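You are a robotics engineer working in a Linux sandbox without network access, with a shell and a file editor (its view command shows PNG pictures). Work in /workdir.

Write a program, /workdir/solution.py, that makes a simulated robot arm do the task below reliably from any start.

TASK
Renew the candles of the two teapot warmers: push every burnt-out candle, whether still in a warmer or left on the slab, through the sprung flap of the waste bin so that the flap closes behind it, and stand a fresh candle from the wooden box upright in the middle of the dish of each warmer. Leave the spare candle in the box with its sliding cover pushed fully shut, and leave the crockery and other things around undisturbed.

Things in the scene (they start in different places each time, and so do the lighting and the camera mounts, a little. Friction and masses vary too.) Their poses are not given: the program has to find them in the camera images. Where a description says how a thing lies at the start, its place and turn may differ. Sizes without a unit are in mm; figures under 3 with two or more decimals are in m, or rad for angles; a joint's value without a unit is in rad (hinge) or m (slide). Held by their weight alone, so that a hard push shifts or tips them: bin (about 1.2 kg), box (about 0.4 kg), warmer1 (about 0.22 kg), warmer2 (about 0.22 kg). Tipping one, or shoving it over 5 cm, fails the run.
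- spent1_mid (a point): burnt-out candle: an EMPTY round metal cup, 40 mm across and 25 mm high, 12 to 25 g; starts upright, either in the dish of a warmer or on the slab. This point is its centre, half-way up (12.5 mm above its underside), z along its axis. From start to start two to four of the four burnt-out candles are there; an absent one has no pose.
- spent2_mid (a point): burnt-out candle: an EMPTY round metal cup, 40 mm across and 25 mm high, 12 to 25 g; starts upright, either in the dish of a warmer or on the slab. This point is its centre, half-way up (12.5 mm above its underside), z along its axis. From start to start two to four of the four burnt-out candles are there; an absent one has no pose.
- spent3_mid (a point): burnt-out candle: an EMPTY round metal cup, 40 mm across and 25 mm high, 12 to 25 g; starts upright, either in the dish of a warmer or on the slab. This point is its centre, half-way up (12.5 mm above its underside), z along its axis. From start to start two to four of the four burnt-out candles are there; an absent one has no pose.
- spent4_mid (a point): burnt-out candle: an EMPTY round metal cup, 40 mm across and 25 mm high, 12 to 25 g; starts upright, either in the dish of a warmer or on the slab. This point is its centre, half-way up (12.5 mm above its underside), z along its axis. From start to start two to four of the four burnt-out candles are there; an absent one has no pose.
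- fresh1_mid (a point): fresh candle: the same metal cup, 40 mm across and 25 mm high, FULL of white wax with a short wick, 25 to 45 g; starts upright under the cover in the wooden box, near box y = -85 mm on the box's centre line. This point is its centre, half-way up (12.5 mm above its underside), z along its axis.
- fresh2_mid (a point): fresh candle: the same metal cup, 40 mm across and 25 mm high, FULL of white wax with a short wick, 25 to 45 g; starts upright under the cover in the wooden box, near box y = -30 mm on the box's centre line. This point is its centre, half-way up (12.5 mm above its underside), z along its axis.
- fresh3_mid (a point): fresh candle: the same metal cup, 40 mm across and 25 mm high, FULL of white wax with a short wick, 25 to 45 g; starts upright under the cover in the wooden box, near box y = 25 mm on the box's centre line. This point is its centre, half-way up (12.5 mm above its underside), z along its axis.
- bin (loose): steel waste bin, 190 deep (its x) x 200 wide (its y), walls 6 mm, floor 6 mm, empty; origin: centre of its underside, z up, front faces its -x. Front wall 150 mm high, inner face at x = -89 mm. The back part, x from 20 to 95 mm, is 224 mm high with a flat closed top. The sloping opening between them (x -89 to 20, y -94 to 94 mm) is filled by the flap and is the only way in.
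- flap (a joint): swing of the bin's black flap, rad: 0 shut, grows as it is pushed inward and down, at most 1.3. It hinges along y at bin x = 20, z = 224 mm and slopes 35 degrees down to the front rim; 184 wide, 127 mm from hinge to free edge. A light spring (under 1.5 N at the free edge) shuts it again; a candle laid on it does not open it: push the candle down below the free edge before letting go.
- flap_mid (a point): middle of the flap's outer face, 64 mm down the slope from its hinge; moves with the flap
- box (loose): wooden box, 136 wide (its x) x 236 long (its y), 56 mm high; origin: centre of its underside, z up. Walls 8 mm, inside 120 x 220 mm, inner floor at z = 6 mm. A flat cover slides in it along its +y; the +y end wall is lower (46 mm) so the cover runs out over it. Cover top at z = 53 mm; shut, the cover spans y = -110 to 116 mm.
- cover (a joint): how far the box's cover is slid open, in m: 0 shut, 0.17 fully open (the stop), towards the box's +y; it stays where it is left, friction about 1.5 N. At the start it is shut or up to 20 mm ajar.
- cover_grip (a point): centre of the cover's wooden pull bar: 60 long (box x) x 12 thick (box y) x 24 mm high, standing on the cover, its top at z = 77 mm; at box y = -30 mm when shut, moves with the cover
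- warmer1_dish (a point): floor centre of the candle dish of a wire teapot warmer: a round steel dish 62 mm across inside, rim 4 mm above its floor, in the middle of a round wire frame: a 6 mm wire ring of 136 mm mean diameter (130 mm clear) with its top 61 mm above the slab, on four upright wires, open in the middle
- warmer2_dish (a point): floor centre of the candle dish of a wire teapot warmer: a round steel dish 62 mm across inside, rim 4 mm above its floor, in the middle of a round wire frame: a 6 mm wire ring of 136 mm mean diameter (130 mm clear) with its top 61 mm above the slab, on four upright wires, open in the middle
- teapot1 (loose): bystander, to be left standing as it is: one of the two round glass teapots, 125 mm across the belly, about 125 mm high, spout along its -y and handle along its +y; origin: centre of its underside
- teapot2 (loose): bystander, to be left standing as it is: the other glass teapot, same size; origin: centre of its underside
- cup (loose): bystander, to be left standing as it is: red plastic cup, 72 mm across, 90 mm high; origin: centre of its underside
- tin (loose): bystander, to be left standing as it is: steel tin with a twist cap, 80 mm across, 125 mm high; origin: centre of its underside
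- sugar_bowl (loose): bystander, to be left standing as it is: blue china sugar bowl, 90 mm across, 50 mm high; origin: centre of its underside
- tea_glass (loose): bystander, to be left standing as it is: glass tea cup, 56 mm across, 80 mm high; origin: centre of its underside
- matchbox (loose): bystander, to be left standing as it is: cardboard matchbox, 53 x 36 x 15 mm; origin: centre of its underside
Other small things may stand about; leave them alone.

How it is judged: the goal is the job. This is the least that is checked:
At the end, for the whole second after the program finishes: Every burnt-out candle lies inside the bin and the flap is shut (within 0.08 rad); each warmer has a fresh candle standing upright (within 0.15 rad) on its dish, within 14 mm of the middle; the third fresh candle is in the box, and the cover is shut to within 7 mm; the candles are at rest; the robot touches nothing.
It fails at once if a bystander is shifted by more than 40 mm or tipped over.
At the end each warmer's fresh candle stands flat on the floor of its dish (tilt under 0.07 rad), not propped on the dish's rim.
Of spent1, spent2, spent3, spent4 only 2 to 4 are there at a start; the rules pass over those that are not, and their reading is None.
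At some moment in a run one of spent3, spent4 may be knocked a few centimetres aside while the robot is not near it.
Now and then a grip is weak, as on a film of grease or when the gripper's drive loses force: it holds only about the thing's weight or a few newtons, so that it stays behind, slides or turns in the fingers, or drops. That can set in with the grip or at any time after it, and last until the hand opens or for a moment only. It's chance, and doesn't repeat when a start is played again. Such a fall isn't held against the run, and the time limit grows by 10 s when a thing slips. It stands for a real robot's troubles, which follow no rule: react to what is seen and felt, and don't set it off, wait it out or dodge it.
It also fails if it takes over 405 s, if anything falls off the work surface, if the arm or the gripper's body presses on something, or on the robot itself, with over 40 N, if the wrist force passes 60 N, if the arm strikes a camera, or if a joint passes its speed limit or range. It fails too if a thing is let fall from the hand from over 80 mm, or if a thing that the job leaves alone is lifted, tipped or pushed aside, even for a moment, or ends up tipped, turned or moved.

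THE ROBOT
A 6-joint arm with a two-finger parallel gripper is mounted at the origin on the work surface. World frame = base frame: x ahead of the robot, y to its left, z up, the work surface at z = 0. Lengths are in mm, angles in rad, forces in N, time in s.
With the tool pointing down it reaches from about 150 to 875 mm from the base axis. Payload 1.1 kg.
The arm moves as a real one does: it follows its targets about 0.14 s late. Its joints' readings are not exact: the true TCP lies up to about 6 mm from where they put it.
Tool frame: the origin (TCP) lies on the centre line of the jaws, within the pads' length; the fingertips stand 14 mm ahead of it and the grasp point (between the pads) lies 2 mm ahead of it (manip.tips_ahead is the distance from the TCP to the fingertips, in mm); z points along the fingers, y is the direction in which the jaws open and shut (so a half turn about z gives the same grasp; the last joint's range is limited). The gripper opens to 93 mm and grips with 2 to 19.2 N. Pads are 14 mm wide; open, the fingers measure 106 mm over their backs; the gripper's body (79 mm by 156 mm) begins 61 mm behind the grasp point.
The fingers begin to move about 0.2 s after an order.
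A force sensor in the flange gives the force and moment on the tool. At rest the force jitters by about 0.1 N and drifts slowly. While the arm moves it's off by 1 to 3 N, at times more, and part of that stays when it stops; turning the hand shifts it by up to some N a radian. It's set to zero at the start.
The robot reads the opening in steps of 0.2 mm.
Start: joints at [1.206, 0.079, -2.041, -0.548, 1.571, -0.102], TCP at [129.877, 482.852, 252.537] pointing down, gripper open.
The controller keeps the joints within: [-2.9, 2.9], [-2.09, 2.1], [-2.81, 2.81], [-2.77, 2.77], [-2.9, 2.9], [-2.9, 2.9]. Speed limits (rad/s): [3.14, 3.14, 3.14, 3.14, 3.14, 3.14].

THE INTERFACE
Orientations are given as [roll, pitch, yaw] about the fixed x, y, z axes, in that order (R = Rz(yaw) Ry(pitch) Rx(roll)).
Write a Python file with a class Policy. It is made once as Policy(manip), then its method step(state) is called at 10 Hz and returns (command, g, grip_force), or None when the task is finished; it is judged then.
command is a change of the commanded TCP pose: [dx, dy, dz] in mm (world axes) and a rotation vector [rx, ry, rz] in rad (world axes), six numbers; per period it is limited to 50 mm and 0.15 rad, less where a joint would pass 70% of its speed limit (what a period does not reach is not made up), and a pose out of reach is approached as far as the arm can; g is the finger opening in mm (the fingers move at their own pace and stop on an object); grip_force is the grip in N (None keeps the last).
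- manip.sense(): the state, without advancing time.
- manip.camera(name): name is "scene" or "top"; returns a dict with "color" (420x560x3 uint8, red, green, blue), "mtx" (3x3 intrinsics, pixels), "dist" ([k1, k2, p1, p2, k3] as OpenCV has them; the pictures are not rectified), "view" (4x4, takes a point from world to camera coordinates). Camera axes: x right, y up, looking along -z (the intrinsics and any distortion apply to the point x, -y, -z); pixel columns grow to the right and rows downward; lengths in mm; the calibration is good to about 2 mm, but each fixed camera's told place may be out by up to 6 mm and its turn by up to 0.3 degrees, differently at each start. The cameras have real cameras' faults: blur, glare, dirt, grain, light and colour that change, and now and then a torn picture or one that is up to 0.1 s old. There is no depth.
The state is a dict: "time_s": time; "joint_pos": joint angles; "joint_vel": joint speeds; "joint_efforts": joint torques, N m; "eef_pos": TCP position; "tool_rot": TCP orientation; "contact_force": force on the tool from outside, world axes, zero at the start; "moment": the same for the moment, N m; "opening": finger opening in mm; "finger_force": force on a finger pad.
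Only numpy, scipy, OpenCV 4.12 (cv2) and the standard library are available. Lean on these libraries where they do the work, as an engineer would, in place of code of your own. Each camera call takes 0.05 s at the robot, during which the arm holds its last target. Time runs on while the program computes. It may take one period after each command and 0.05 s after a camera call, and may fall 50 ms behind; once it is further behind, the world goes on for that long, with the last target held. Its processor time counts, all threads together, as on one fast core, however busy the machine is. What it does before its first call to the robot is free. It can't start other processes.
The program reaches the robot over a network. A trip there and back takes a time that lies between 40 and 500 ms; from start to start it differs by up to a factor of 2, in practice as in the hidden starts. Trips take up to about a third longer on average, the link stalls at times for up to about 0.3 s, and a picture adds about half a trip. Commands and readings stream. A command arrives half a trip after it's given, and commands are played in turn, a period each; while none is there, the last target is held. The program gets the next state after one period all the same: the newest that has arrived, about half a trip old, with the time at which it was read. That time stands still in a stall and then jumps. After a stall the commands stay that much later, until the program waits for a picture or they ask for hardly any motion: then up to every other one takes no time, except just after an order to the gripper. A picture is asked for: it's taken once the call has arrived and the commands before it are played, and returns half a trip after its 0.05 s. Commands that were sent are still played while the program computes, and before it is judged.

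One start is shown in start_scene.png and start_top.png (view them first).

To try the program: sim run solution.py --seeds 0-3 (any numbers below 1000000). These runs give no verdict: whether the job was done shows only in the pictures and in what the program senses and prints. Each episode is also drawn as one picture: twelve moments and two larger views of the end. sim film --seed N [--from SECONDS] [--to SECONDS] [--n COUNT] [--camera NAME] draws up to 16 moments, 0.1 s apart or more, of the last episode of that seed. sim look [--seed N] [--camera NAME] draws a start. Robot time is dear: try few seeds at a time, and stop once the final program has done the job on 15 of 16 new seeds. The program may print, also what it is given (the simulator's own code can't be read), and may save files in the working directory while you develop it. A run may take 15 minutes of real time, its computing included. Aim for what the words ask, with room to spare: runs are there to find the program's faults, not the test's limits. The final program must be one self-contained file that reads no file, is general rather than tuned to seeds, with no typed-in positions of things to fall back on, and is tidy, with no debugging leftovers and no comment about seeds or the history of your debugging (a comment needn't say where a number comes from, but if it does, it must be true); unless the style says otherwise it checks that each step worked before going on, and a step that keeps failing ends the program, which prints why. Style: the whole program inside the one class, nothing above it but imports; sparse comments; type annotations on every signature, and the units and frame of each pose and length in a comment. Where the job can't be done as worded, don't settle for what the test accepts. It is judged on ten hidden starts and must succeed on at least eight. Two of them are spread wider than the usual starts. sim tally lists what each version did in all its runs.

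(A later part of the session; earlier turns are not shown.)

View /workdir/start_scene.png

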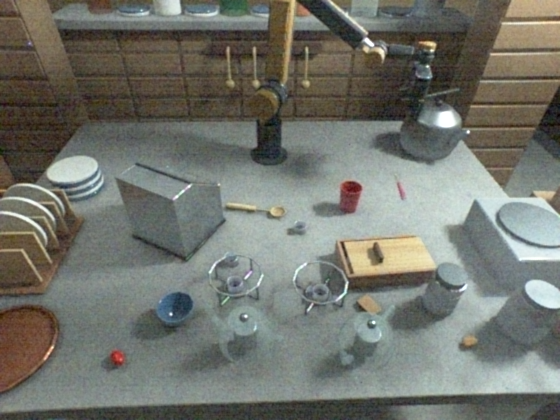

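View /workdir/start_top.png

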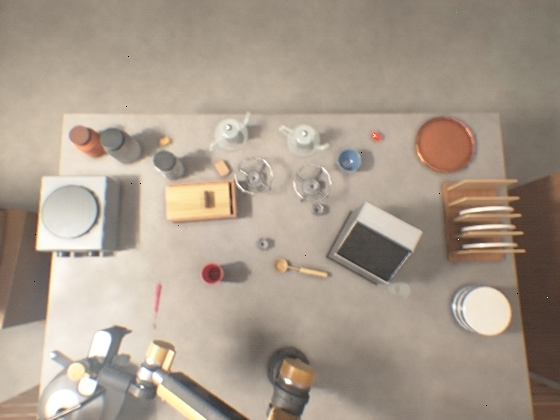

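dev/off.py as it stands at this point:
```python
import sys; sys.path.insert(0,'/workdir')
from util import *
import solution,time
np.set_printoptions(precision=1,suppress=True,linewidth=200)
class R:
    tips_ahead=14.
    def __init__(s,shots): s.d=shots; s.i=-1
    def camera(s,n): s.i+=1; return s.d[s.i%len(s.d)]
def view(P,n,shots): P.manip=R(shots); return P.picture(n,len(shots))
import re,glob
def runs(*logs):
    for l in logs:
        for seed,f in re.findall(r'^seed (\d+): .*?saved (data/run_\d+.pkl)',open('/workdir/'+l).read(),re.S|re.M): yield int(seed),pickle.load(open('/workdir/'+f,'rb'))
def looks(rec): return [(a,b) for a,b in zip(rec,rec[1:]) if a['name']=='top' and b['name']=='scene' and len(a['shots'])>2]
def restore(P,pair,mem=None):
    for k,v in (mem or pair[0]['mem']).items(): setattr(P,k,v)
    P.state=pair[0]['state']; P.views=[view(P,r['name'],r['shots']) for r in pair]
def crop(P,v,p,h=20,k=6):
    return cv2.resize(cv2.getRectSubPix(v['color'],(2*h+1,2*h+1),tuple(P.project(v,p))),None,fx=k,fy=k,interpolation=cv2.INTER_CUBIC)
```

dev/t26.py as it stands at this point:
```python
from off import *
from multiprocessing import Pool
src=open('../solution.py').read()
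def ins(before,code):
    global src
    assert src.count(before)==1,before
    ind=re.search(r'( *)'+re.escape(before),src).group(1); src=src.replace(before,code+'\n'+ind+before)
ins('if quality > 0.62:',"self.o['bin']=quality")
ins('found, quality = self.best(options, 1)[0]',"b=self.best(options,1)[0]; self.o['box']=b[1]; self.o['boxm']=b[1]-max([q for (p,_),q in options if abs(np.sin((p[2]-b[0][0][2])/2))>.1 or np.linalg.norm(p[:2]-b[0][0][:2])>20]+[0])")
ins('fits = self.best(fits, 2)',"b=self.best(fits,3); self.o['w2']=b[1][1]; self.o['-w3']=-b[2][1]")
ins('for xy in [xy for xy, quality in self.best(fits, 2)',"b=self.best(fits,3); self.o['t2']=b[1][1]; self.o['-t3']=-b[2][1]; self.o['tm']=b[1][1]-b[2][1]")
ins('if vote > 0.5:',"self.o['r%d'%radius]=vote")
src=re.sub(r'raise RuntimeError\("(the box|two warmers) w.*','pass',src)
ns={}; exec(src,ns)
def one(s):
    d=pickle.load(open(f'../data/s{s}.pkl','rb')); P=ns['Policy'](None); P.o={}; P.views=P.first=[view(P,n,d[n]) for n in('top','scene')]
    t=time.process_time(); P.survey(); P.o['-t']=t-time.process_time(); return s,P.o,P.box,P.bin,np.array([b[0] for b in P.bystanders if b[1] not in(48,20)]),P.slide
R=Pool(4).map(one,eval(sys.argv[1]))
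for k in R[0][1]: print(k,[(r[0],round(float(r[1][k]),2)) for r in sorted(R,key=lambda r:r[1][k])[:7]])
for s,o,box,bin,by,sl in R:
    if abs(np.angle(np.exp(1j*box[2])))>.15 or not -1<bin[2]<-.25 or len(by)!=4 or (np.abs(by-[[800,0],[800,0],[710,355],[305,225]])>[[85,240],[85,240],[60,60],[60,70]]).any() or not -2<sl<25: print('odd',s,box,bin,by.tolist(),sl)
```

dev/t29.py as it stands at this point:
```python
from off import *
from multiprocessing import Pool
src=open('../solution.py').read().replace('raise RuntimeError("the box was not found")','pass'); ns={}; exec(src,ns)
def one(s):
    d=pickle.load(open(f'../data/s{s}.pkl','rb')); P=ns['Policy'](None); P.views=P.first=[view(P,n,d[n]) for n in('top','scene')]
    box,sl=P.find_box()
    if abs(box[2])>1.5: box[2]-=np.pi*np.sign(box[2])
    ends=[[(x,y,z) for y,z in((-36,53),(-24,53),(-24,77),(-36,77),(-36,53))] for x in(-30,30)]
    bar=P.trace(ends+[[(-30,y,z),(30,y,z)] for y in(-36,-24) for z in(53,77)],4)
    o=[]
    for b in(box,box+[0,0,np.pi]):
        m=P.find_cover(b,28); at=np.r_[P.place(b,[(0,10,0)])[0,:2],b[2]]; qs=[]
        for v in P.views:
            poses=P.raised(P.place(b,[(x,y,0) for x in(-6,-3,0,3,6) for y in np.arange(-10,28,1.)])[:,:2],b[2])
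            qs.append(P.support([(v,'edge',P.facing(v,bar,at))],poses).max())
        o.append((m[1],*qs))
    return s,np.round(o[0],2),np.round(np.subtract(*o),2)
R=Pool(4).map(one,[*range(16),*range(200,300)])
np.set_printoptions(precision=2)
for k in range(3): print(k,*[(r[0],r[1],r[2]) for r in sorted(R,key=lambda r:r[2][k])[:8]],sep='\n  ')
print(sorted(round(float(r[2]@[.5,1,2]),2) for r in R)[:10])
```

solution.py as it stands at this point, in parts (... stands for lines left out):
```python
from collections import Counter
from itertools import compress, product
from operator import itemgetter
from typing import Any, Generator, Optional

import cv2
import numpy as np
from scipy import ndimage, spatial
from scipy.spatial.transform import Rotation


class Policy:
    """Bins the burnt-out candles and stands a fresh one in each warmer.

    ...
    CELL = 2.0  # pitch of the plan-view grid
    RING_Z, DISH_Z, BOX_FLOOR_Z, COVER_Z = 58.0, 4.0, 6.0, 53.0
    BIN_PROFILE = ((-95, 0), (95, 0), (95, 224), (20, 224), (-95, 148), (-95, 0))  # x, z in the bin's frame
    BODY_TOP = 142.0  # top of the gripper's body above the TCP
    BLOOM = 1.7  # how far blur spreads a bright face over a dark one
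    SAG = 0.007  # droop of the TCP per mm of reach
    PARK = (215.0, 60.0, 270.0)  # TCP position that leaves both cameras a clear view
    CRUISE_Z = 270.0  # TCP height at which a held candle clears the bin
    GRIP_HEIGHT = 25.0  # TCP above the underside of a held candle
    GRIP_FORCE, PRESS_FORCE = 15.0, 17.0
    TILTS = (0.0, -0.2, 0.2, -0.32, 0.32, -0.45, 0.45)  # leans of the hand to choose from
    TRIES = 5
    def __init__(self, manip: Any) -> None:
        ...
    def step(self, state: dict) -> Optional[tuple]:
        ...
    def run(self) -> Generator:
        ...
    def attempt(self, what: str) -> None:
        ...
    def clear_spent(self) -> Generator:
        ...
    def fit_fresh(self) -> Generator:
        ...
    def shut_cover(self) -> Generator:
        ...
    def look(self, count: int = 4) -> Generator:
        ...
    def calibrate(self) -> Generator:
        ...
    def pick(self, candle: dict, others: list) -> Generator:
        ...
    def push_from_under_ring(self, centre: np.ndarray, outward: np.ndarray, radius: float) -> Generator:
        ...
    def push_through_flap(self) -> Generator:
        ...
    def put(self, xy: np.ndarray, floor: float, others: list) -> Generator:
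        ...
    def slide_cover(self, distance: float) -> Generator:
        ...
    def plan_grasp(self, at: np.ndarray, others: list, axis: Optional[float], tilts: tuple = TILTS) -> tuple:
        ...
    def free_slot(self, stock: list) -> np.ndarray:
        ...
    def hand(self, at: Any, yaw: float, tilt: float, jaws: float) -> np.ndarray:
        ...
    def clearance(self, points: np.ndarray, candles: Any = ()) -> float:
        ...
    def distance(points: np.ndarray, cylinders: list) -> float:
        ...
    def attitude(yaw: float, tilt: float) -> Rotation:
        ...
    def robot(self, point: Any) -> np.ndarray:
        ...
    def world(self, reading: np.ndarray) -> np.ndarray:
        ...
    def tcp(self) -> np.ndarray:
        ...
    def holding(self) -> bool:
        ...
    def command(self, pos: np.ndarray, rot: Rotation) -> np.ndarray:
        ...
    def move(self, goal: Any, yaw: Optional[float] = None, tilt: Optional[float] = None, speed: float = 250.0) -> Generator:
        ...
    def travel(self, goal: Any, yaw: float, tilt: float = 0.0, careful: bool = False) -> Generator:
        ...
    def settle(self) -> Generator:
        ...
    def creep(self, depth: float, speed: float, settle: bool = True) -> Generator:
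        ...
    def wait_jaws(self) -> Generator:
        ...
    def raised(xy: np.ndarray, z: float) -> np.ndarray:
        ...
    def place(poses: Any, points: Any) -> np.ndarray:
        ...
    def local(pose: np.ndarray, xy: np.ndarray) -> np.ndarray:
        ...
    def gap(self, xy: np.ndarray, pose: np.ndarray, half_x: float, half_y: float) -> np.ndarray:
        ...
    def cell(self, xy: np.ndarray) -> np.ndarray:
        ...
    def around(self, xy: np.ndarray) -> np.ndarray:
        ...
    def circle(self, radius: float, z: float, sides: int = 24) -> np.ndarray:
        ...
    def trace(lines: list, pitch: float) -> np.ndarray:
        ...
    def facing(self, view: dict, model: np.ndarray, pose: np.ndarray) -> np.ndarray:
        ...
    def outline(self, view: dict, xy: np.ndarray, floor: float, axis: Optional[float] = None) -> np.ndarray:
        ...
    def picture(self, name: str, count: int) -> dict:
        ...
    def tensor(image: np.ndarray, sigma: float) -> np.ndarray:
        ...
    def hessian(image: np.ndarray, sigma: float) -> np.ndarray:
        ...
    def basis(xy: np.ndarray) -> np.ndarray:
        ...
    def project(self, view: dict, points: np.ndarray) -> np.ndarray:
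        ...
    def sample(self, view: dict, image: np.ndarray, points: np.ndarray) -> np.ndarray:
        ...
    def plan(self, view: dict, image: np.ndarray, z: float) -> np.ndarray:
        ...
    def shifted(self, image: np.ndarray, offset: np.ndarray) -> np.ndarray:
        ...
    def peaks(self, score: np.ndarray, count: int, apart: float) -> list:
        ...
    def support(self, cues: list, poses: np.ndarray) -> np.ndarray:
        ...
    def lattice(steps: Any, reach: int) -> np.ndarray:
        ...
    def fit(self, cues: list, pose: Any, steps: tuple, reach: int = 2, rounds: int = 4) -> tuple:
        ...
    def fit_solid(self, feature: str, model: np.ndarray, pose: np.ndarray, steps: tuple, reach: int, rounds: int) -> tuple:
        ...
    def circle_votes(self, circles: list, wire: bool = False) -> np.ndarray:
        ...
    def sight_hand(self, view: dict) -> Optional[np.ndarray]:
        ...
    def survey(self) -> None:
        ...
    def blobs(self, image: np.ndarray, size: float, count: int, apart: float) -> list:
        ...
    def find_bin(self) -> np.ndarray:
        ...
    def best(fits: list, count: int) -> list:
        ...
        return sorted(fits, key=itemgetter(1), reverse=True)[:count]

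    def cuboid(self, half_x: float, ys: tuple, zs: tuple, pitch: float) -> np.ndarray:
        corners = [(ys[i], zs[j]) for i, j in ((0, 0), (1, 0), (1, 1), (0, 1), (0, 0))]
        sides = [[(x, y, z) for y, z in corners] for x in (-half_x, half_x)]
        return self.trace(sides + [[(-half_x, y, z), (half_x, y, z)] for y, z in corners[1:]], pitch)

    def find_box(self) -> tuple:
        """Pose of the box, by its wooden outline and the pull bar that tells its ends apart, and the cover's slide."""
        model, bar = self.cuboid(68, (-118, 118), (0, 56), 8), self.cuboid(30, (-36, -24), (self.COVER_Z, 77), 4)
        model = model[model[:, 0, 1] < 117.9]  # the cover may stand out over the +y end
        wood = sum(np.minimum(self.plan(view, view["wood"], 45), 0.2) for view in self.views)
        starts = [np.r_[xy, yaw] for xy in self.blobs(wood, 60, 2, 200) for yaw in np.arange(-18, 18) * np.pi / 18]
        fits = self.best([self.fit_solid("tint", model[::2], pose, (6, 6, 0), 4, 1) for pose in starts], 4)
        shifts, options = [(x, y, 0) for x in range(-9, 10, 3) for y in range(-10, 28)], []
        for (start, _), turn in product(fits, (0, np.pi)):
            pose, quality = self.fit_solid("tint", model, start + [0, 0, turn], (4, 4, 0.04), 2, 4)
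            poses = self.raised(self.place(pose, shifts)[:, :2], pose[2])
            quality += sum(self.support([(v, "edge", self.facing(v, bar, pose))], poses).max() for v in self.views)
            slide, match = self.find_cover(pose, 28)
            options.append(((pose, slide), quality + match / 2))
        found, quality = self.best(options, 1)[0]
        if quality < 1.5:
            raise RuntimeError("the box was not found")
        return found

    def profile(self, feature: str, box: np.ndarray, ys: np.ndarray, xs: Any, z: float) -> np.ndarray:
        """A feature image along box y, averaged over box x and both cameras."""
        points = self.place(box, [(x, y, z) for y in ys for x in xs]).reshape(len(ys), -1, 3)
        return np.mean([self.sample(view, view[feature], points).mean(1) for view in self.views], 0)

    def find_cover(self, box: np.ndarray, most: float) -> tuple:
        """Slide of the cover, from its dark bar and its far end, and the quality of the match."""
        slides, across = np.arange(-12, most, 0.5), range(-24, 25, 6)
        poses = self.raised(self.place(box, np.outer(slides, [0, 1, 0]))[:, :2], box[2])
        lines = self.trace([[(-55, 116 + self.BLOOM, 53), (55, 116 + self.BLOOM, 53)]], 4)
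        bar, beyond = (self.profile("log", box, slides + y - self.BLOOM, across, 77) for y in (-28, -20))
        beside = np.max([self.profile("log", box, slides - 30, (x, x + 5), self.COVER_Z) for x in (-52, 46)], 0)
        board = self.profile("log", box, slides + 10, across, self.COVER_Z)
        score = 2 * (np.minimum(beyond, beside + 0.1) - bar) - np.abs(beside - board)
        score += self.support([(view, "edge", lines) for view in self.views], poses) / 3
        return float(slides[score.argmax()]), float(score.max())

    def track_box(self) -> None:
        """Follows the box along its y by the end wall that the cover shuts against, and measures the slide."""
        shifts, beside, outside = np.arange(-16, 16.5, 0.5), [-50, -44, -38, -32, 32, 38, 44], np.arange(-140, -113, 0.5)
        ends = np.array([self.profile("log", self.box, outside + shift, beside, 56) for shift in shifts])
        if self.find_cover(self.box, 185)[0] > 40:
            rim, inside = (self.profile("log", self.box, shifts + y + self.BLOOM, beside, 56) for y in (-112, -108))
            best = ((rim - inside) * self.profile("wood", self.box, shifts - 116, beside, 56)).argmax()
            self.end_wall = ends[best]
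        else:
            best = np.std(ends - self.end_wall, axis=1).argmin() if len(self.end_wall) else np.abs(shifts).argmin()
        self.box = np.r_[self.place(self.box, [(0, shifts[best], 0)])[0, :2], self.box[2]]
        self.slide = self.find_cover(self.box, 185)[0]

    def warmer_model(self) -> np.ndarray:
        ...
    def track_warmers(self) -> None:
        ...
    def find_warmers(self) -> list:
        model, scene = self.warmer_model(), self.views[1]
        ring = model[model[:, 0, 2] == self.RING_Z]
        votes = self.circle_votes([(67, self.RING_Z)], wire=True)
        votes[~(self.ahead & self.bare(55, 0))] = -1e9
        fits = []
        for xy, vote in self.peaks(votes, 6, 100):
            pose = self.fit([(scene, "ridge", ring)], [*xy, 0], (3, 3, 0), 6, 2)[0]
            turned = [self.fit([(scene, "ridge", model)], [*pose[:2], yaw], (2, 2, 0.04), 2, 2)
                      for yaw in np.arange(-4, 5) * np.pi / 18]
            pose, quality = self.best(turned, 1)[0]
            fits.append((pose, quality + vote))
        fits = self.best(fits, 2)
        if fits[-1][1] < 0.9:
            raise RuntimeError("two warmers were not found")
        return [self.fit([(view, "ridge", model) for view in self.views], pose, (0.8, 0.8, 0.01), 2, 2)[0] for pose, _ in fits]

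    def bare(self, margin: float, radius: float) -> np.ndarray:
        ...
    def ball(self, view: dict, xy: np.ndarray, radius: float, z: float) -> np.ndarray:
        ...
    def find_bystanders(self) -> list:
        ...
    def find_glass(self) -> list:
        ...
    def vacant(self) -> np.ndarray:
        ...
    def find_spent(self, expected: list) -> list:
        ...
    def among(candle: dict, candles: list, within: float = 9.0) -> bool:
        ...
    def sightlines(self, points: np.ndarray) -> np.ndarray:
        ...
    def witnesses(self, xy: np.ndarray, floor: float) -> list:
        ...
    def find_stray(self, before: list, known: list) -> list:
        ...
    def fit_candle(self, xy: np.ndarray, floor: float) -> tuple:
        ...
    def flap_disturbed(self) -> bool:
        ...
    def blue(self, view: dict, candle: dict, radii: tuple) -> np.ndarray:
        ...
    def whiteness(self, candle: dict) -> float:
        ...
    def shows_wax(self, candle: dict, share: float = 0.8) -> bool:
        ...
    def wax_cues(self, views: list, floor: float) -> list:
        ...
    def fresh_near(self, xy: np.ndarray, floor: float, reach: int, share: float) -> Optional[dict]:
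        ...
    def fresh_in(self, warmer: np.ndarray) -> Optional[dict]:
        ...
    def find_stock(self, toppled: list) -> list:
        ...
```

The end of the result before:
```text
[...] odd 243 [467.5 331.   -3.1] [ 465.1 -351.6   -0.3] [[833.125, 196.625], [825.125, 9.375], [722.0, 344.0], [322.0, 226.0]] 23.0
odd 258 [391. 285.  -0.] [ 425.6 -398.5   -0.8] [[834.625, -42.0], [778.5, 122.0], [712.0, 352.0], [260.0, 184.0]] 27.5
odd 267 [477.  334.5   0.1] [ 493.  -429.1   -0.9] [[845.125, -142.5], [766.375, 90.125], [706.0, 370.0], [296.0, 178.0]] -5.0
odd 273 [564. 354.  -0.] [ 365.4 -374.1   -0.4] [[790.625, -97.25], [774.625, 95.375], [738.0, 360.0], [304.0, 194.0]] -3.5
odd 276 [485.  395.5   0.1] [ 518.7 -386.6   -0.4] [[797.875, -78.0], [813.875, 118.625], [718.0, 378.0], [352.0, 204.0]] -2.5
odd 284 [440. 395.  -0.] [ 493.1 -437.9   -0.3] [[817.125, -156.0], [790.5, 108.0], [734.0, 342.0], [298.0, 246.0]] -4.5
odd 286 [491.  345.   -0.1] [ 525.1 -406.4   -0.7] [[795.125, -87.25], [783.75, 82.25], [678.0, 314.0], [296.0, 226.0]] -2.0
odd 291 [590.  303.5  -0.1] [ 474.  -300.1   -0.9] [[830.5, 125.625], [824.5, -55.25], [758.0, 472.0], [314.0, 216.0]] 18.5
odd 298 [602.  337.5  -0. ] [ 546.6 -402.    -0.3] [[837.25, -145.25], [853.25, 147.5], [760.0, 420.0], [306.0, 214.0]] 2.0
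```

```bash
cd /workdir && python3 - <<'E'
s=open('solution.py').read()
def rep(a,b):
    global s
    assert s.count(a)==1,(s.count(a),a)
    s=s.replace(a,b)
def between(a,b,new):
    global s
    i=s.index(a); j=s.index(b,i); s=s[:i]+new+s[j:]
between('    def find_box(','    def profile(','''    def along(self, box: np.ndarray, ys: np.ndarray) -> np.ndarray:
        """Poses of the box shifted along its own y."""
        return self.raised(self.place(box, np.outer(ys, [0, 1, 0]))[:, :2], box[2])

    def find_box(self) -> tuple:
        """Pose of the box and slide of its cover. The wooden outline gives its axis, the pull bar and the ends the rest."""
        model, bar = self.cuboid(68, (-118, 118), (0, 56), 8), self.cuboid(30, (-36, -24), (self.COVER_Z, 77), 4)
        wood = sum(np.minimum(self.plan(view, view["wood"], 45), 0.2) for view in self.views)
        starts = [np.r_[xy, yaw] for xy in self.blobs(wood, 60, 2, 200) for yaw in np.arange(-9, 9) * np.pi / 18]
        fits = self.best([self.fit_solid("tint", model[::2], pose, (6, 6, 0), 4, 1) for pose in starts], 3)
        axis = self.best([self.fit_solid("tint", model, pose, (4, 4, 0.04), 2, 4) for pose, _ in fits], 1)[0][0]
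        near, far = (self.trace([[(-55, y, 55), (55, y, 55)]], 4) for y in (-119, 118))
        options = []
        for pose in (axis, axis + [0, 0, np.pi]):
            poses, cover, wall = self.along(pose, np.arange(-90, 91)), 0, 0
            for view in self.views:
                bars = [self.support([(view, "edge", self.facing(view, bar, pose) + [[x, 0, 0], [0, 0, 0]])], poses)
                        for x in (-4, 0, 4)]
                ends = [self.support([(view, feature, end) for feature in ("tint", "edge")], poses) for end in (near, far)]
                wall += ndimage.maximum_filter1d(ends[0], 3) / 2
                cover += ndimage.maximum_filter1d(np.max(bars, 0) + ends[1] / 3, 5)
            scores = wall[:-22, None] + sliding_window_view(cover, 23)  # by shift and slide
            options.append((poses[scores.max(1).argmax()], scores.max()))
        pose, quality = self.best(options, 1)[0]
        if quality < 1.5:
            raise RuntimeError("the box was not found")
        return pose, self.find_cover(pose, 28)

''')
rep('''from scipy import ndimage''','''from numpy.lib.stride_tricks import sliding_window_view
from scipy import ndimage''')
rep('''most: float) -> tuple:
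        """Slide of the cover, from its dark bar and its far end, and the quality of the match."""''','''most: float) -> float:
        """Slide of the cover, from its dark bar and its far end."""''')
rep('''        poses = self.raised(self.place(box, np.outer(slides, [0, 1, 0]))[:, :2], box[2])
''','')
rep('''for view in self.views], poses) / 3
        return float(slides[score.argmax()]), float(score.max())''','''for view in self.views], self.along(box, slides)) / 3
        return float(slides[score.argmax()])''')
rep('self.find_cover(self.box, 185)[0] > 40','self.find_cover(self.box, 185) > 40')
rep('''        self.box = np.r_[self.place(self.box, [(0, shifts[best], 0)])[0, :2], self.box[2]]
        self.slide = self.find_cover(self.box, 185)[0]''','''        self.box = self.along(self.box, shifts)[best]
        self.slide = self.find_cover(self.box, 185)''')
rep('if fits[-1][1] < 0.9:','if fits[-1][1] < 0.8:')
open('solution.py','w').write(s)
E
cd dev; sed -i 's/find_cover(\([A-Z]\).box,185)\[0\]/find_cover(\1.box,185)/' t*.py
python3 - <<'E'
s=open('t26.py').read()
i=s.index("ins('found, quality"); j=s.index('\n',i)
s=s[:i]+'''ins('pose, quality = self.best(options, 1)[0]',"b=self.best(options,2); self.o['box']=b[0][1]; self.o['boxm']=b[0][1]-b[1][1]")'''+s[j:]
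s=s.replace("P.o['-t']=t-time.process_time();","P.o['-t']=t-time.process_time(); P.o['box1']=P.o['box']; b1=P.box; align(P); P.survey(); P.o['-move']=-np.linalg.norm(b1[:2]-P.box[:2]); P.o['w/slide']=P.slide; P.o['-slide']=-P.slide; pickle.dump({k:getattr(P,k) for k in('warp','bin','box','warmers','slide','bystanders','suspects','litter')},open(f'../data/m{s}.pkl','wb'));")
s=s.replace("def one(s):","""def align(P):
    m=P.trace([P.circle(68,58,12)],6)
    P.warp['top'][0]=np.mean([P.fit([(P.views[0],'ridge',m)],w,(2,2,0),9)[0]-P.fit([(P.views[1],'ridge',m)],w,(1,1,0))[0] for w in P.warmers],0)[:2]
def one(s):""")
open('t26.py','w').write(s)
E
OMP_NUM_THREADS=1 python3 t26.py '[*range(16),*range(200,300)]'
```

```text
bin [(202, 0.78), (294, 0.8), (241, 0.82), (272, 0.83), (223, 0.84), (220, 0.84), (221, 0.84)]
box [(241, 2.56), (247, 2.67), (267, 2.77), (12, 2.87), (239, 2.89), (208, 2.91), (274, 2.92)]
boxm [(239, 0.93), (241, 1.19), (203, 1.28), (267, 1.38), (9, 1.39), (215, 1.42), (244, 1.45)]
w2 [(241, 0.96), (226, 1.09), (209, 1.19), (299, 1.2), (244, 1.21), (6, 1.23), (233, 1.23)]
-w3 [(275, -1.12), (225, -0.92), (224, -0.92), (265, -0.89), (234, -0.88), (286, -0.88), (279, -0.86)]
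t2 [(11, 1.51), (288, 1.6), (273, 1.6), (9, 1.61), (14, 1.62), (233, 1.63), (262, 1.66)]
-t3 [(253, -1.31), (279, -1.29), (251, -1.26), (257, -1.25), (256, -1.23), (200, -1.23), (232, -1.22)]
tm [(11, 0.42), (222, 0.55), (249, 0.57), (251, 0.58), (288, 0.58), (253, 0.59), (296, 0.6)]
r38 [(236, 0.71), (5, 0.81), (234, 0.82), (11, 0.82), (291, 0.84), (226, 0.84), (224, 0.85)]
r36 [(228, 0.85), (241, 0.91), (219, 0.92), (275, 0.93), (5, 0.94), (202, 0.96), (8, 0.96)]
-t [(275, -15.07), (228, -13.89), (269, -3.83), (280, -3.64), (278, -3.64), (271, -3.63), (288, -3.63)]
box1 [(267, 2.49), (247, 2.53), (285, 2.56), (241, 2.61), (12, 2.76), (239, 2.8), (274, 2.81)]
-move [(275, -21.21), (295, -17.78), (285, -15.74), (213, -15.65), (269, -15.03), (203, -14.04), (233, -13.1)]
w/slide [(208, -9.0), (224, -7.0), (258, -7.0), (278, -6.0), (263, -5.0), (14, -4.5), (216, -4.0)]
-slide [(209, -24.0), (275, -22.5), (244, -12.5), (200, -11.0), (269, -11.0), (249, -9.5), (10, -9.0)]
odd 14 [505.5 391.    0. ] [ 510.4 -381.8   -0.4] [[757.25, -115.375], [778.0, 142.75], [668.0, 316.0], [294.0, 204.0]] -4.5
odd 208 [512.7 312.9   0.1] [ 500.9 -386.5   -0.6] [[822.5, -84.625], [795.875, 114.0], [716.0, 310.0], [310.0, 200.0]] -9.0
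odd 216 [529.8 387.5  -0. ] [ 553.6 -425.4   -0.5] [[775.875, -113.875], [775.25, 108.75], [696.0, 324.0], [338.0, 168.0]] -4.0
odd 224 [489.1 398.4   0.1] [ 495.8 -417.6   -0.8] [[731.875, -104.625], [769.25, 85.375], [684.0, 380.0], [340.0, 184.0]] -7.0
odd 226 [524.2 179.9  -0.1] [ 567.4 -377.3   -0.4] [[820.625, -131.25], [800.5, 229.0], [730.0, 486.0], [356.0, 266.0]] 0.5
odd 237 [505.2 281.5  -0.1] [ 497.3 -360.8   -0.4] [[794.25, -146.625], [762.375, 86.625], [704.0, 342.0], [282.0, 262.0]] -4.0
odd 247 [538.3 288.    0.1] [ 569.7 -302.5   -0.6] [[847.25, 188.0], [855.875, -150.625], [738.0, 318.0], [288.0, 176.0]] -3.0
odd 258 [388.7 319.    0. ] [ 424.  -398.4   -0.8] [[832.625, -41.25], [778.5, 122.0], [712.0, 352.0], [260.0, 184.0]] -7.0
odd 263 [519.6 292.5  -0. ] [ 519.1 -433.4   -0.5] [[771.75, 116.75], [778.5, -120.625], [690.0, 324.0], [312.0, 248.0]] -5.0
odd 278 [547.7 430.5   0.1] [ 533.8 -396.4   -0.6] [[802.625, -140.625], [807.875, 127.375], [720.0, 310.0], [282.0, 226.0]] -6.0
odd 286 [489.6 345.5  -0.1] [ 525.2 -405.7   -0.7] [[793.125, -87.25], [782.375, 82.25], [676.0, 314.0], [294.0, 226.0]] -2.5
odd 291 [592.  320.4  -0.1] [ 484.  -298.7   -0.9] [[830.5, 125.625], [824.5, -53.875], [758.0, 472.0], [314.0, 218.0]] 2.5
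```

```bash
cd /workdir && python3 - <<'E'
s=open('solution.py').read()
def between(a,b,new):
    global s
    i=s.index(a); j=s.index(b,i); s=s[:i]+new+s[j:]
between('        near, far = (self.trace','            scores = wall[:-22','''        end, ys, options = self.trace([[(-55, 118, self.COVER_Z), (55, 118, self.COVER_Z)]], 4), np.arange(-90, 91), []
        for pose in (axis, axis + [0, 0, np.pi]):
            poses, cover = self.along(pose, ys), 0
            for view in self.views:
                bars = [self.support([(view, "edge", self.facing(view, bar, pose) + [[x, 0, 0], [0, 0, 0]])], poses)
                        for x in (-4, 0, 4)]
                ends = self.support([(view, feature, end) for feature in ("tint", "edge")], poses)
                cover += ndimage.maximum_filter1d(np.max(bars, 0) + ends / 3, 5)
            wood = np.array([self.profile("wood", pose, ys - 120, range(-48, 49, 12), z) for z in (5, 56)])
            wood = np.minimum(wood / np.percentile(wood, 80), 1)
            wall = np.roll(wood.min(0), -5) - np.roll(wood.max(0), 5)  # wood begins at the -y end
''')
open('solution.py','w').write(s)
E
cd dev; OMP_NUM_THREADS=1 python3 t26.py '[*range(16),*range(200,300)]' | grep -v -e '^[wtr]' -e '^-[wt]'
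cat > t31.py <<'E'
from off import *
ims=[]; sl=[]
for s in [*range(16),*range(200,300)]: sl.append(pickle.load(open(f'../data/m{s}.pkl','rb'))['slide'])
print(np.sort(sl))
for s in eval(sys.argv[1]):
    d=pickle.load(open(f'../data/s{s}.pkl','rb')); P=solution.Policy(None); P.__dict__.update(pickle.load(open(f'../data/m{s}.pkl','rb'))); P.views=[view(P,n,d[n]) for n in('top','scene')]
    box=P.box; c=P.place(box,[(0,-75,40)])[0]; row=[]
    for v in P.views:
        a=crop(P,v,c,32,5); c0=P.project(v,c)
        for pts,col in(([(x,-118,56) for x in range(-68,69,17)],(0,0,255)),([(x,P.slide-110,53) for x in range(-51,52,17)],(0,255,0)),([(x,P.slide-30,77) for x in(-30,0,30)],(255,255,255))):
            for q in P.project(v,P.place(box,pts)): cv2.circle(a,tuple(((q-c0+32.5)*5).astype(int).tolist()),1,col,-1)
        row.append(a)
    a=np.hstack(row); cv2.putText(a,f'{s} {P.slide}',(3,20),0,.7,(255,0,0),2); ims.append(a)
save('o0',grid(ims,3))
E
python3 t31.py 203,273,241,239,209,275,226,258,278,224,208,285,267,244,200
```

View /workdir/pics/o0.png

```text
bin [(202, 0.78), (294, 0.8), (241, 0.82), (272, 0.83), (223, 0.84), (220, 0.84), (221, 0.84)]
box [(241, 1.63), (247, 1.67), (267, 1.7), (258, 1.7), (208, 1.73), (273, 1.83), (274, 1.86)]
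boxm [(281, 0.08), (14, 0.12), (250, 0.13), (12, 0.13), (254, 0.14), (219, 0.14), (243, 0.15)]
box1 [(267, 1.59), (285, 1.64), (258, 1.68), (241, 1.69), (247, 1.69), (213, 1.71), (209, 1.74)]
-move [(206, -94.71), (283, -69.48), (244, -67.96), (223, -27.49), (293, -25.98), (216, -25.72), (209, -24.06)]
-slide [(233, -24.0), (262, -24.0), (293, -24.0), (217, -23.5), (211, -23.0), (223, -23.0), (254, -23.0)]
odd 203 [548.7 245.   -0. ] [ 558.  -401.    -0.8] [[807.25, -83.25], [791.875, 106.875], [714.0, 352.0], [318.0, 238.0]] -3.0
odd 222 [511.8 152.    0. ] [ 447.4 -424.    -0.4] [[793.125, 85.375], [802.5, -145.875], [734.0, 342.0], [286.0, 222.0]] -5.0
odd 226 [522.6 165.   -0.1] [ 567.4 -377.3   -0.4] [[820.625, -131.25], [800.5, 229.0], [730.0, 486.0], [356.0, 266.0]] 15.5
odd 230 [476.8 374.    0.1] [ 464.7 -405.9   -0.3] [[790.75, -124.625], [789.875, 63.375], [718.0, 346.0], [348.0, 216.0]] -2.5
odd 240 [484.1 100.1   0. ] [ 478.6 -382.6   -0.6] [[771.25, 90.75], [789.875, -93.25], [738.0, 318.0], [312.0, 248.0]] -4.5
odd 244 [478.8 243.8  -0.1] [ 478.4 -368.4   -0.5] [[795.125, -150.0], [775.125, 124.75], [712.0, 336.0], [334.0, 248.0]] -5.5
odd 247 [544.4 196.1   0.1] [ 567.9 -303.4   -0.6] [[847.25, 184.5], [855.875, -151.375], [858.0, -294.0], [288.0, 170.0]] 2.5
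odd 263 [519.5 291.5  -0. ] [ 519.1 -433.4   -0.5] [[771.75, 116.75], [778.5, -120.625], [690.0, 324.0], [312.0, 248.0]] -4.0
odd 267 [485.6 331.    0.1] [ 496.6 -428.3   -0.9] [[769.25, 88.75], [848.625, -144.625], [714.0, 362.0], [302.0, 174.0]] -2.0
odd 282 [412.7 341.   -0. ] [ 533.2 -366.8   -0.5] [[808.625, -86.0], [859.875, 128.75], [738.0, 378.0], [266.0, 210.0]] -3.0
odd 284 [444.  395.5   0. ] [ 499.1 -432.7   -0.3] [[818.625, -154.625], [792.0, 109.375], [738.0, 342.0], [300.0, 250.0]] -2.5
odd 291 [590.7 308.5  -0.1] [ 484.  -298.7   -0.9] [[830.5, 125.625], [824.5, -53.875], [758.0, 472.0], [314.0, 218.0]] 14.5
[-5.5 -5.  -4.5 -4.  -3.  -3.  -2.5 -2.5 -2.  -1.5 -1.  -1.  -1.  -1.  -0.5  0.   0.5  1.5  2.   2.   2.   2.5  2.5  2.5  2.5  2.5  2.5  3.   3.5  3.5  3.5  3.5  3.5  3.5  3.5  4.   4.   4.   4.
  4.   4.5  4.5  5.   5.   5.   5.5  5.5  5.5  6.   6.   6.5  7.   7.5  8.   8.5  8.5  8.5  8.5  8.5  9.5  9.5 10.  10.  10.5 10.5 10.5 10.5 11.  11.  11.  11.  11.  11.5 11.5 11.5 11.5 12.  12.
 12.  12.  12.5 12.5 12.5 13.5 13.5 14.5 14.5 14.5 15.  15.5 15.5 16.  16.  16.  16.  16.5 17.  17.5 17.5 18.  18.5 18.5 19.5 20.  20.  21.  21.5 22.  22.  23.  23.  23.  23.5 24.  24.  24. ]
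```

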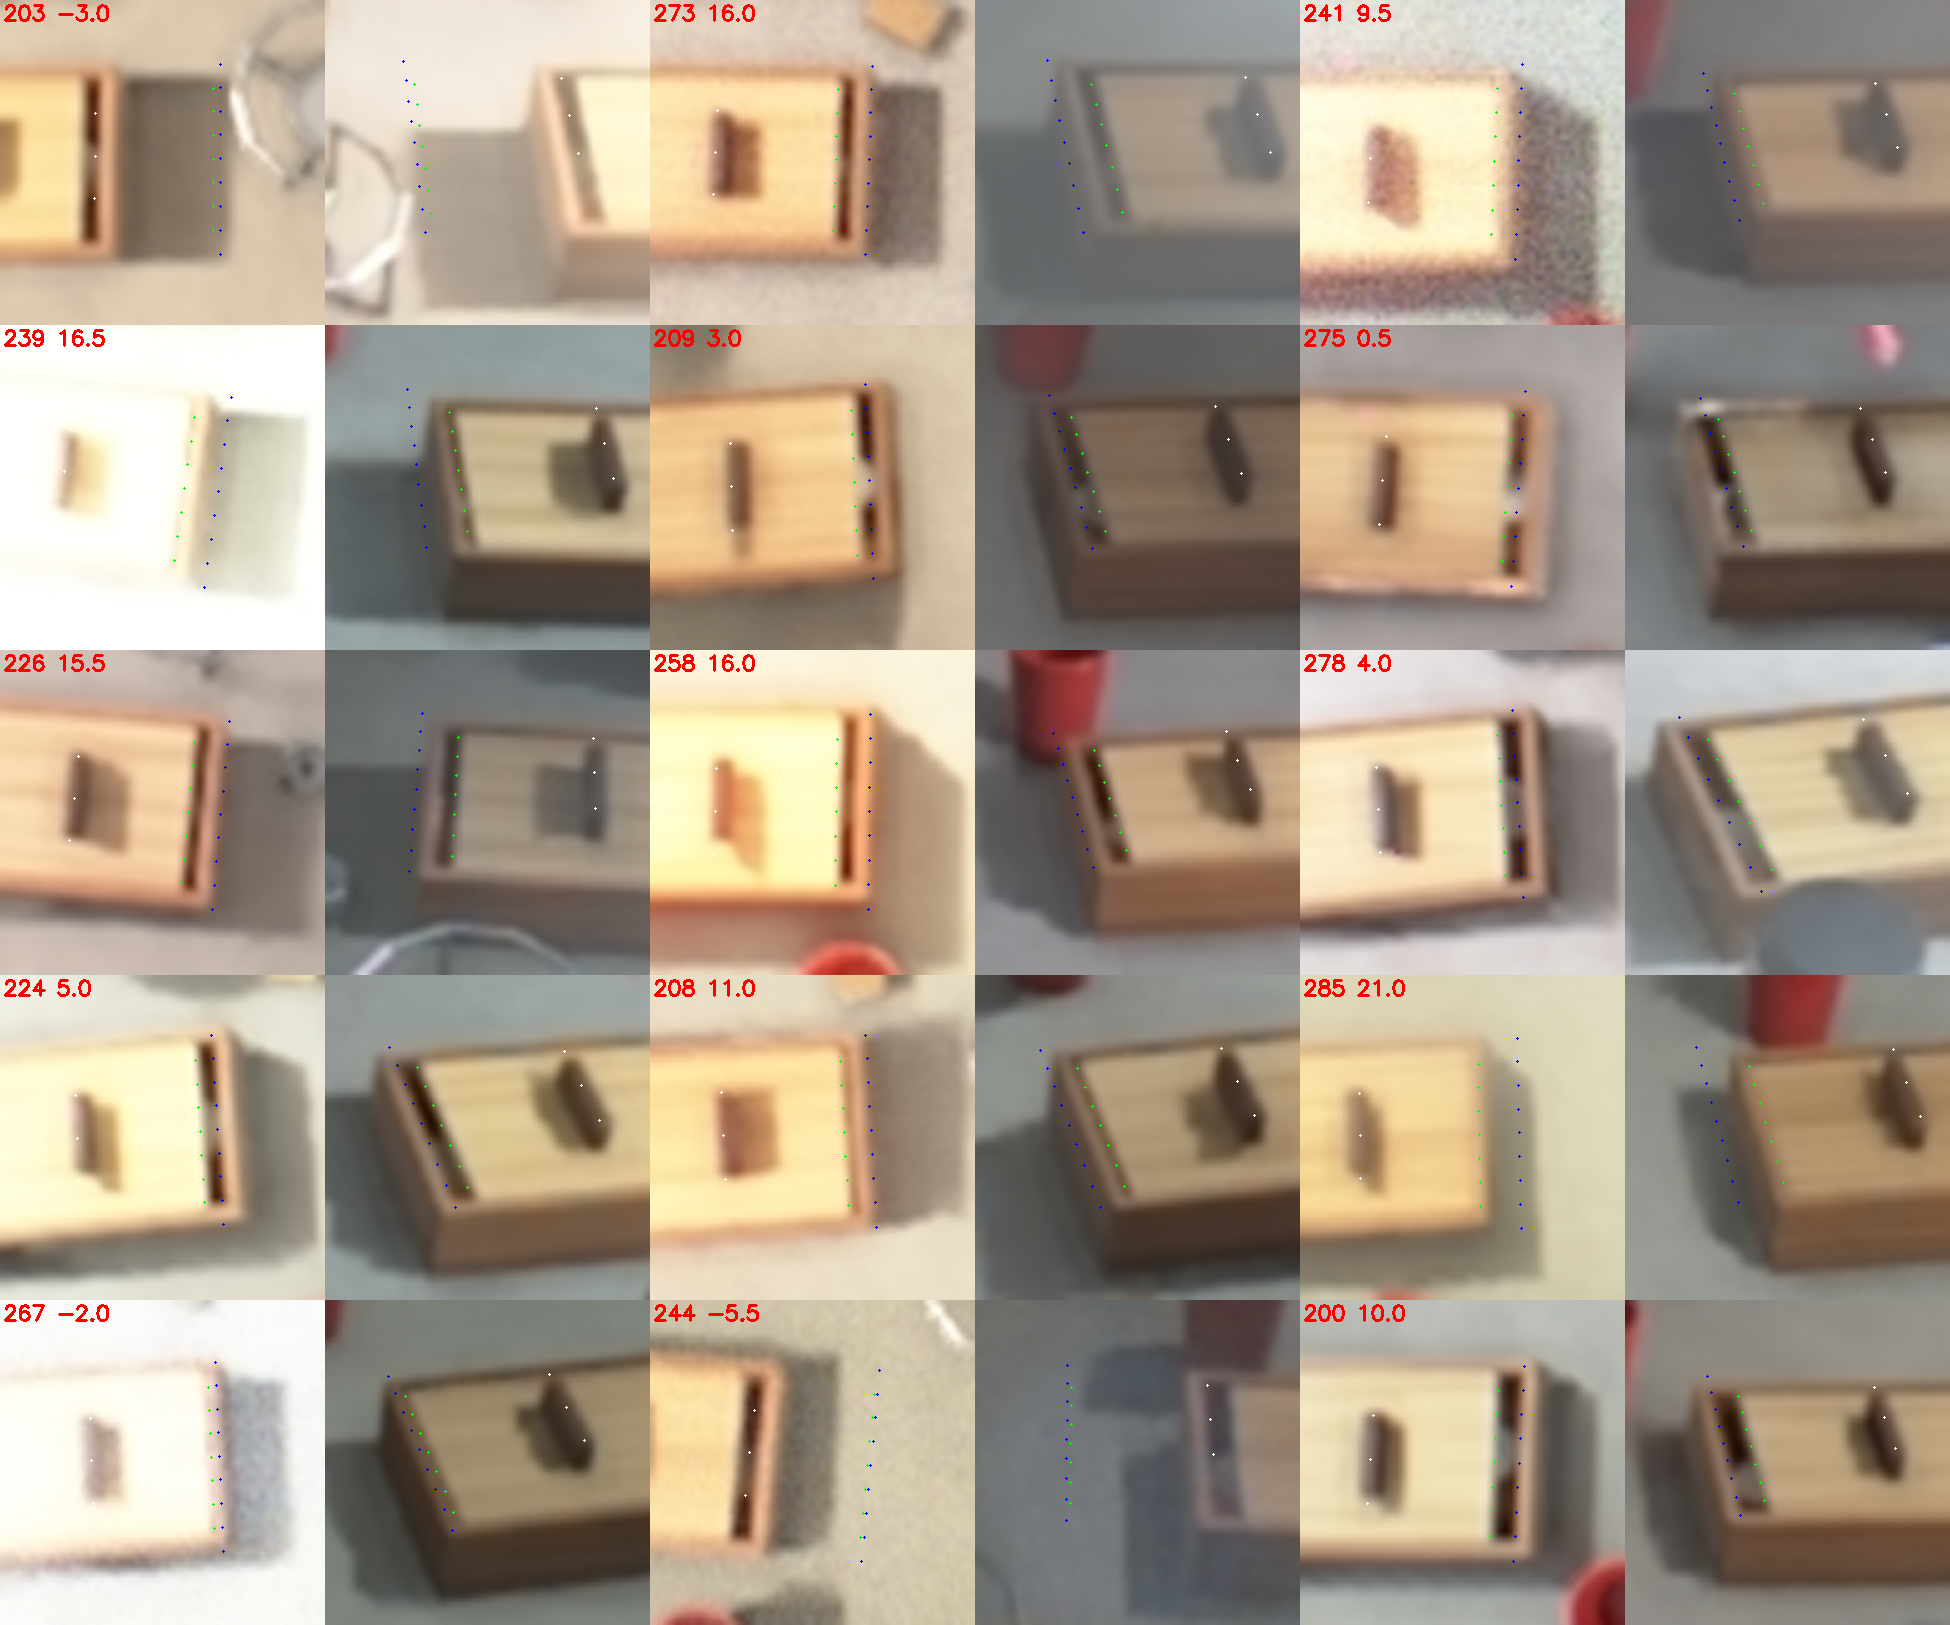

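```bash
cd /workdir && python3 - <<'E'
s=open('solution.py').read()
def between(a,b,new):
    global s
    i=s.index(a); j=s.index(b,i); s=s[:i]+new+s[j:]
between('            wood = np.array([self.profile("wood", pose','            scores = wall[:-22','''            wood = np.min([self.profile("wood", pose, ys - 119, range(-36, 37, 12), z) for z in (5, 56)], 0)
            wood = np.minimum(wood / (np.percentile(wood, 70) + 0.01), 1)
            wall = 2 * (np.roll(wood, -5) - np.roll(wood, 5))  # the colour begins at the -y end
''')
open('solution.py','w').write(s)
E
cd dev; OMP_NUM_THREADS=1 python3 t26.py '[*range(16),*range(200,300)]' | grep -v -e '^[wtr]' -e '^-[wt]';python3 t31.py 203,273,241,239,209,275,226,258,278,224,208,285,267,244,200
```

View /workdir/pics/o0.png

```text
bin [(202, 0.78), (294, 0.8), (241, 0.82), (272, 0.83), (223, 0.84), (220, 0.84), (221, 0.84)]
box [(239, 1.88), (243, 2.13), (241, 2.13), (247, 2.36), (208, 2.43), (273, 2.44), (258, 2.64)]
boxm [(239, 0.25), (243, 0.35), (241, 0.52), (273, 0.69), (244, 0.75), (236, 0.77), (203, 0.81)]
box1 [(239, 1.88), (285, 2.28), (247, 2.29), (243, 2.32), (203, 2.37), (208, 2.41), (241, 2.44)]
-move [(295, -17.98), (285, -15.33), (233, -11.55), (277, -11.31), (209, -10.9), (223, -10.52), (203, -10.2)]
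-slide [(233, -24.0), (243, -22.5), (239, -21.5), (258, -21.0), (244, -20.5), (283, -19.5), (203, -18.0)]
odd 214 [474.7 350.5  -0.1] [ 442.4 -426.9   -0.4] [[803.875, -119.25], [765.25, 62.0], [728.0, 388.0], [298.0, 170.0]] -2.5
odd 226 [522.4 163.   -0.1] [ 567.4 -377.3   -0.4] [[820.625, -131.25], [800.5, 229.0], [730.0, 486.0], [356.0, 266.0]] 17.5
odd 262 [483.5 379.    0. ] [ 489.9 -420.1   -0.4] [[765.25, -65.25], [791.25, 132.75], [690.0, 332.0], [302.0, 242.0]] -2.0
odd 263 [519.6 293.5  -0. ] [ 519.1 -433.4   -0.5] [[771.75, 116.75], [778.5, -120.625], [690.0, 324.0], [312.0, 248.0]] -6.0
odd 285 [488.3 310.5   0.1] [ 476.1 -347.4   -0.9] [[830.0, 98.75], [832.625, -111.25], [754.0, 388.0], [344.0, 242.0]] -2.0
odd 291 [590.7 308.5  -0.1] [ 484.  -298.7   -0.9] [[830.5, 125.625], [824.5, -53.875], [758.0, 472.0], [314.0, 218.0]] 14.5
[-6.  -2.5 -2.  -2.  -1.5 -1.5  0.   0.   0.   0.   0.   0.5  0.5  1.   1.   1.5  1.5  2.5  2.5  2.5  2.5  2.5  3.   3.   3.   3.   3.5  3.5  3.5  3.5  3.5  3.5  4.   4.   4.5  5.   5.   5.   5.
  5.5  5.5  6.   6.   6.5  6.5  6.5  7.   7.   7.   7.   7.   7.5  7.5  7.5  7.5  7.5  7.5  8.   8.   8.5  8.5  8.5  8.5  9.5 10.  10.  10.  10.  10.5 10.5 10.5 11.  11.  11.  11.5 11.5 11.5 12.
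 12.  12.  12.  12.  12.5 12.5 12.5 12.5 12.5 13.  13.5 13.5 14.  14.  14.  14.5 14.5 14.5 14.5 14.5 15.  15.  15.  15.5 17.  17.  17.  17.  17.5 17.5 17.5 18.  19.5 20.5 21.  21.5 22.5 24. ]
```

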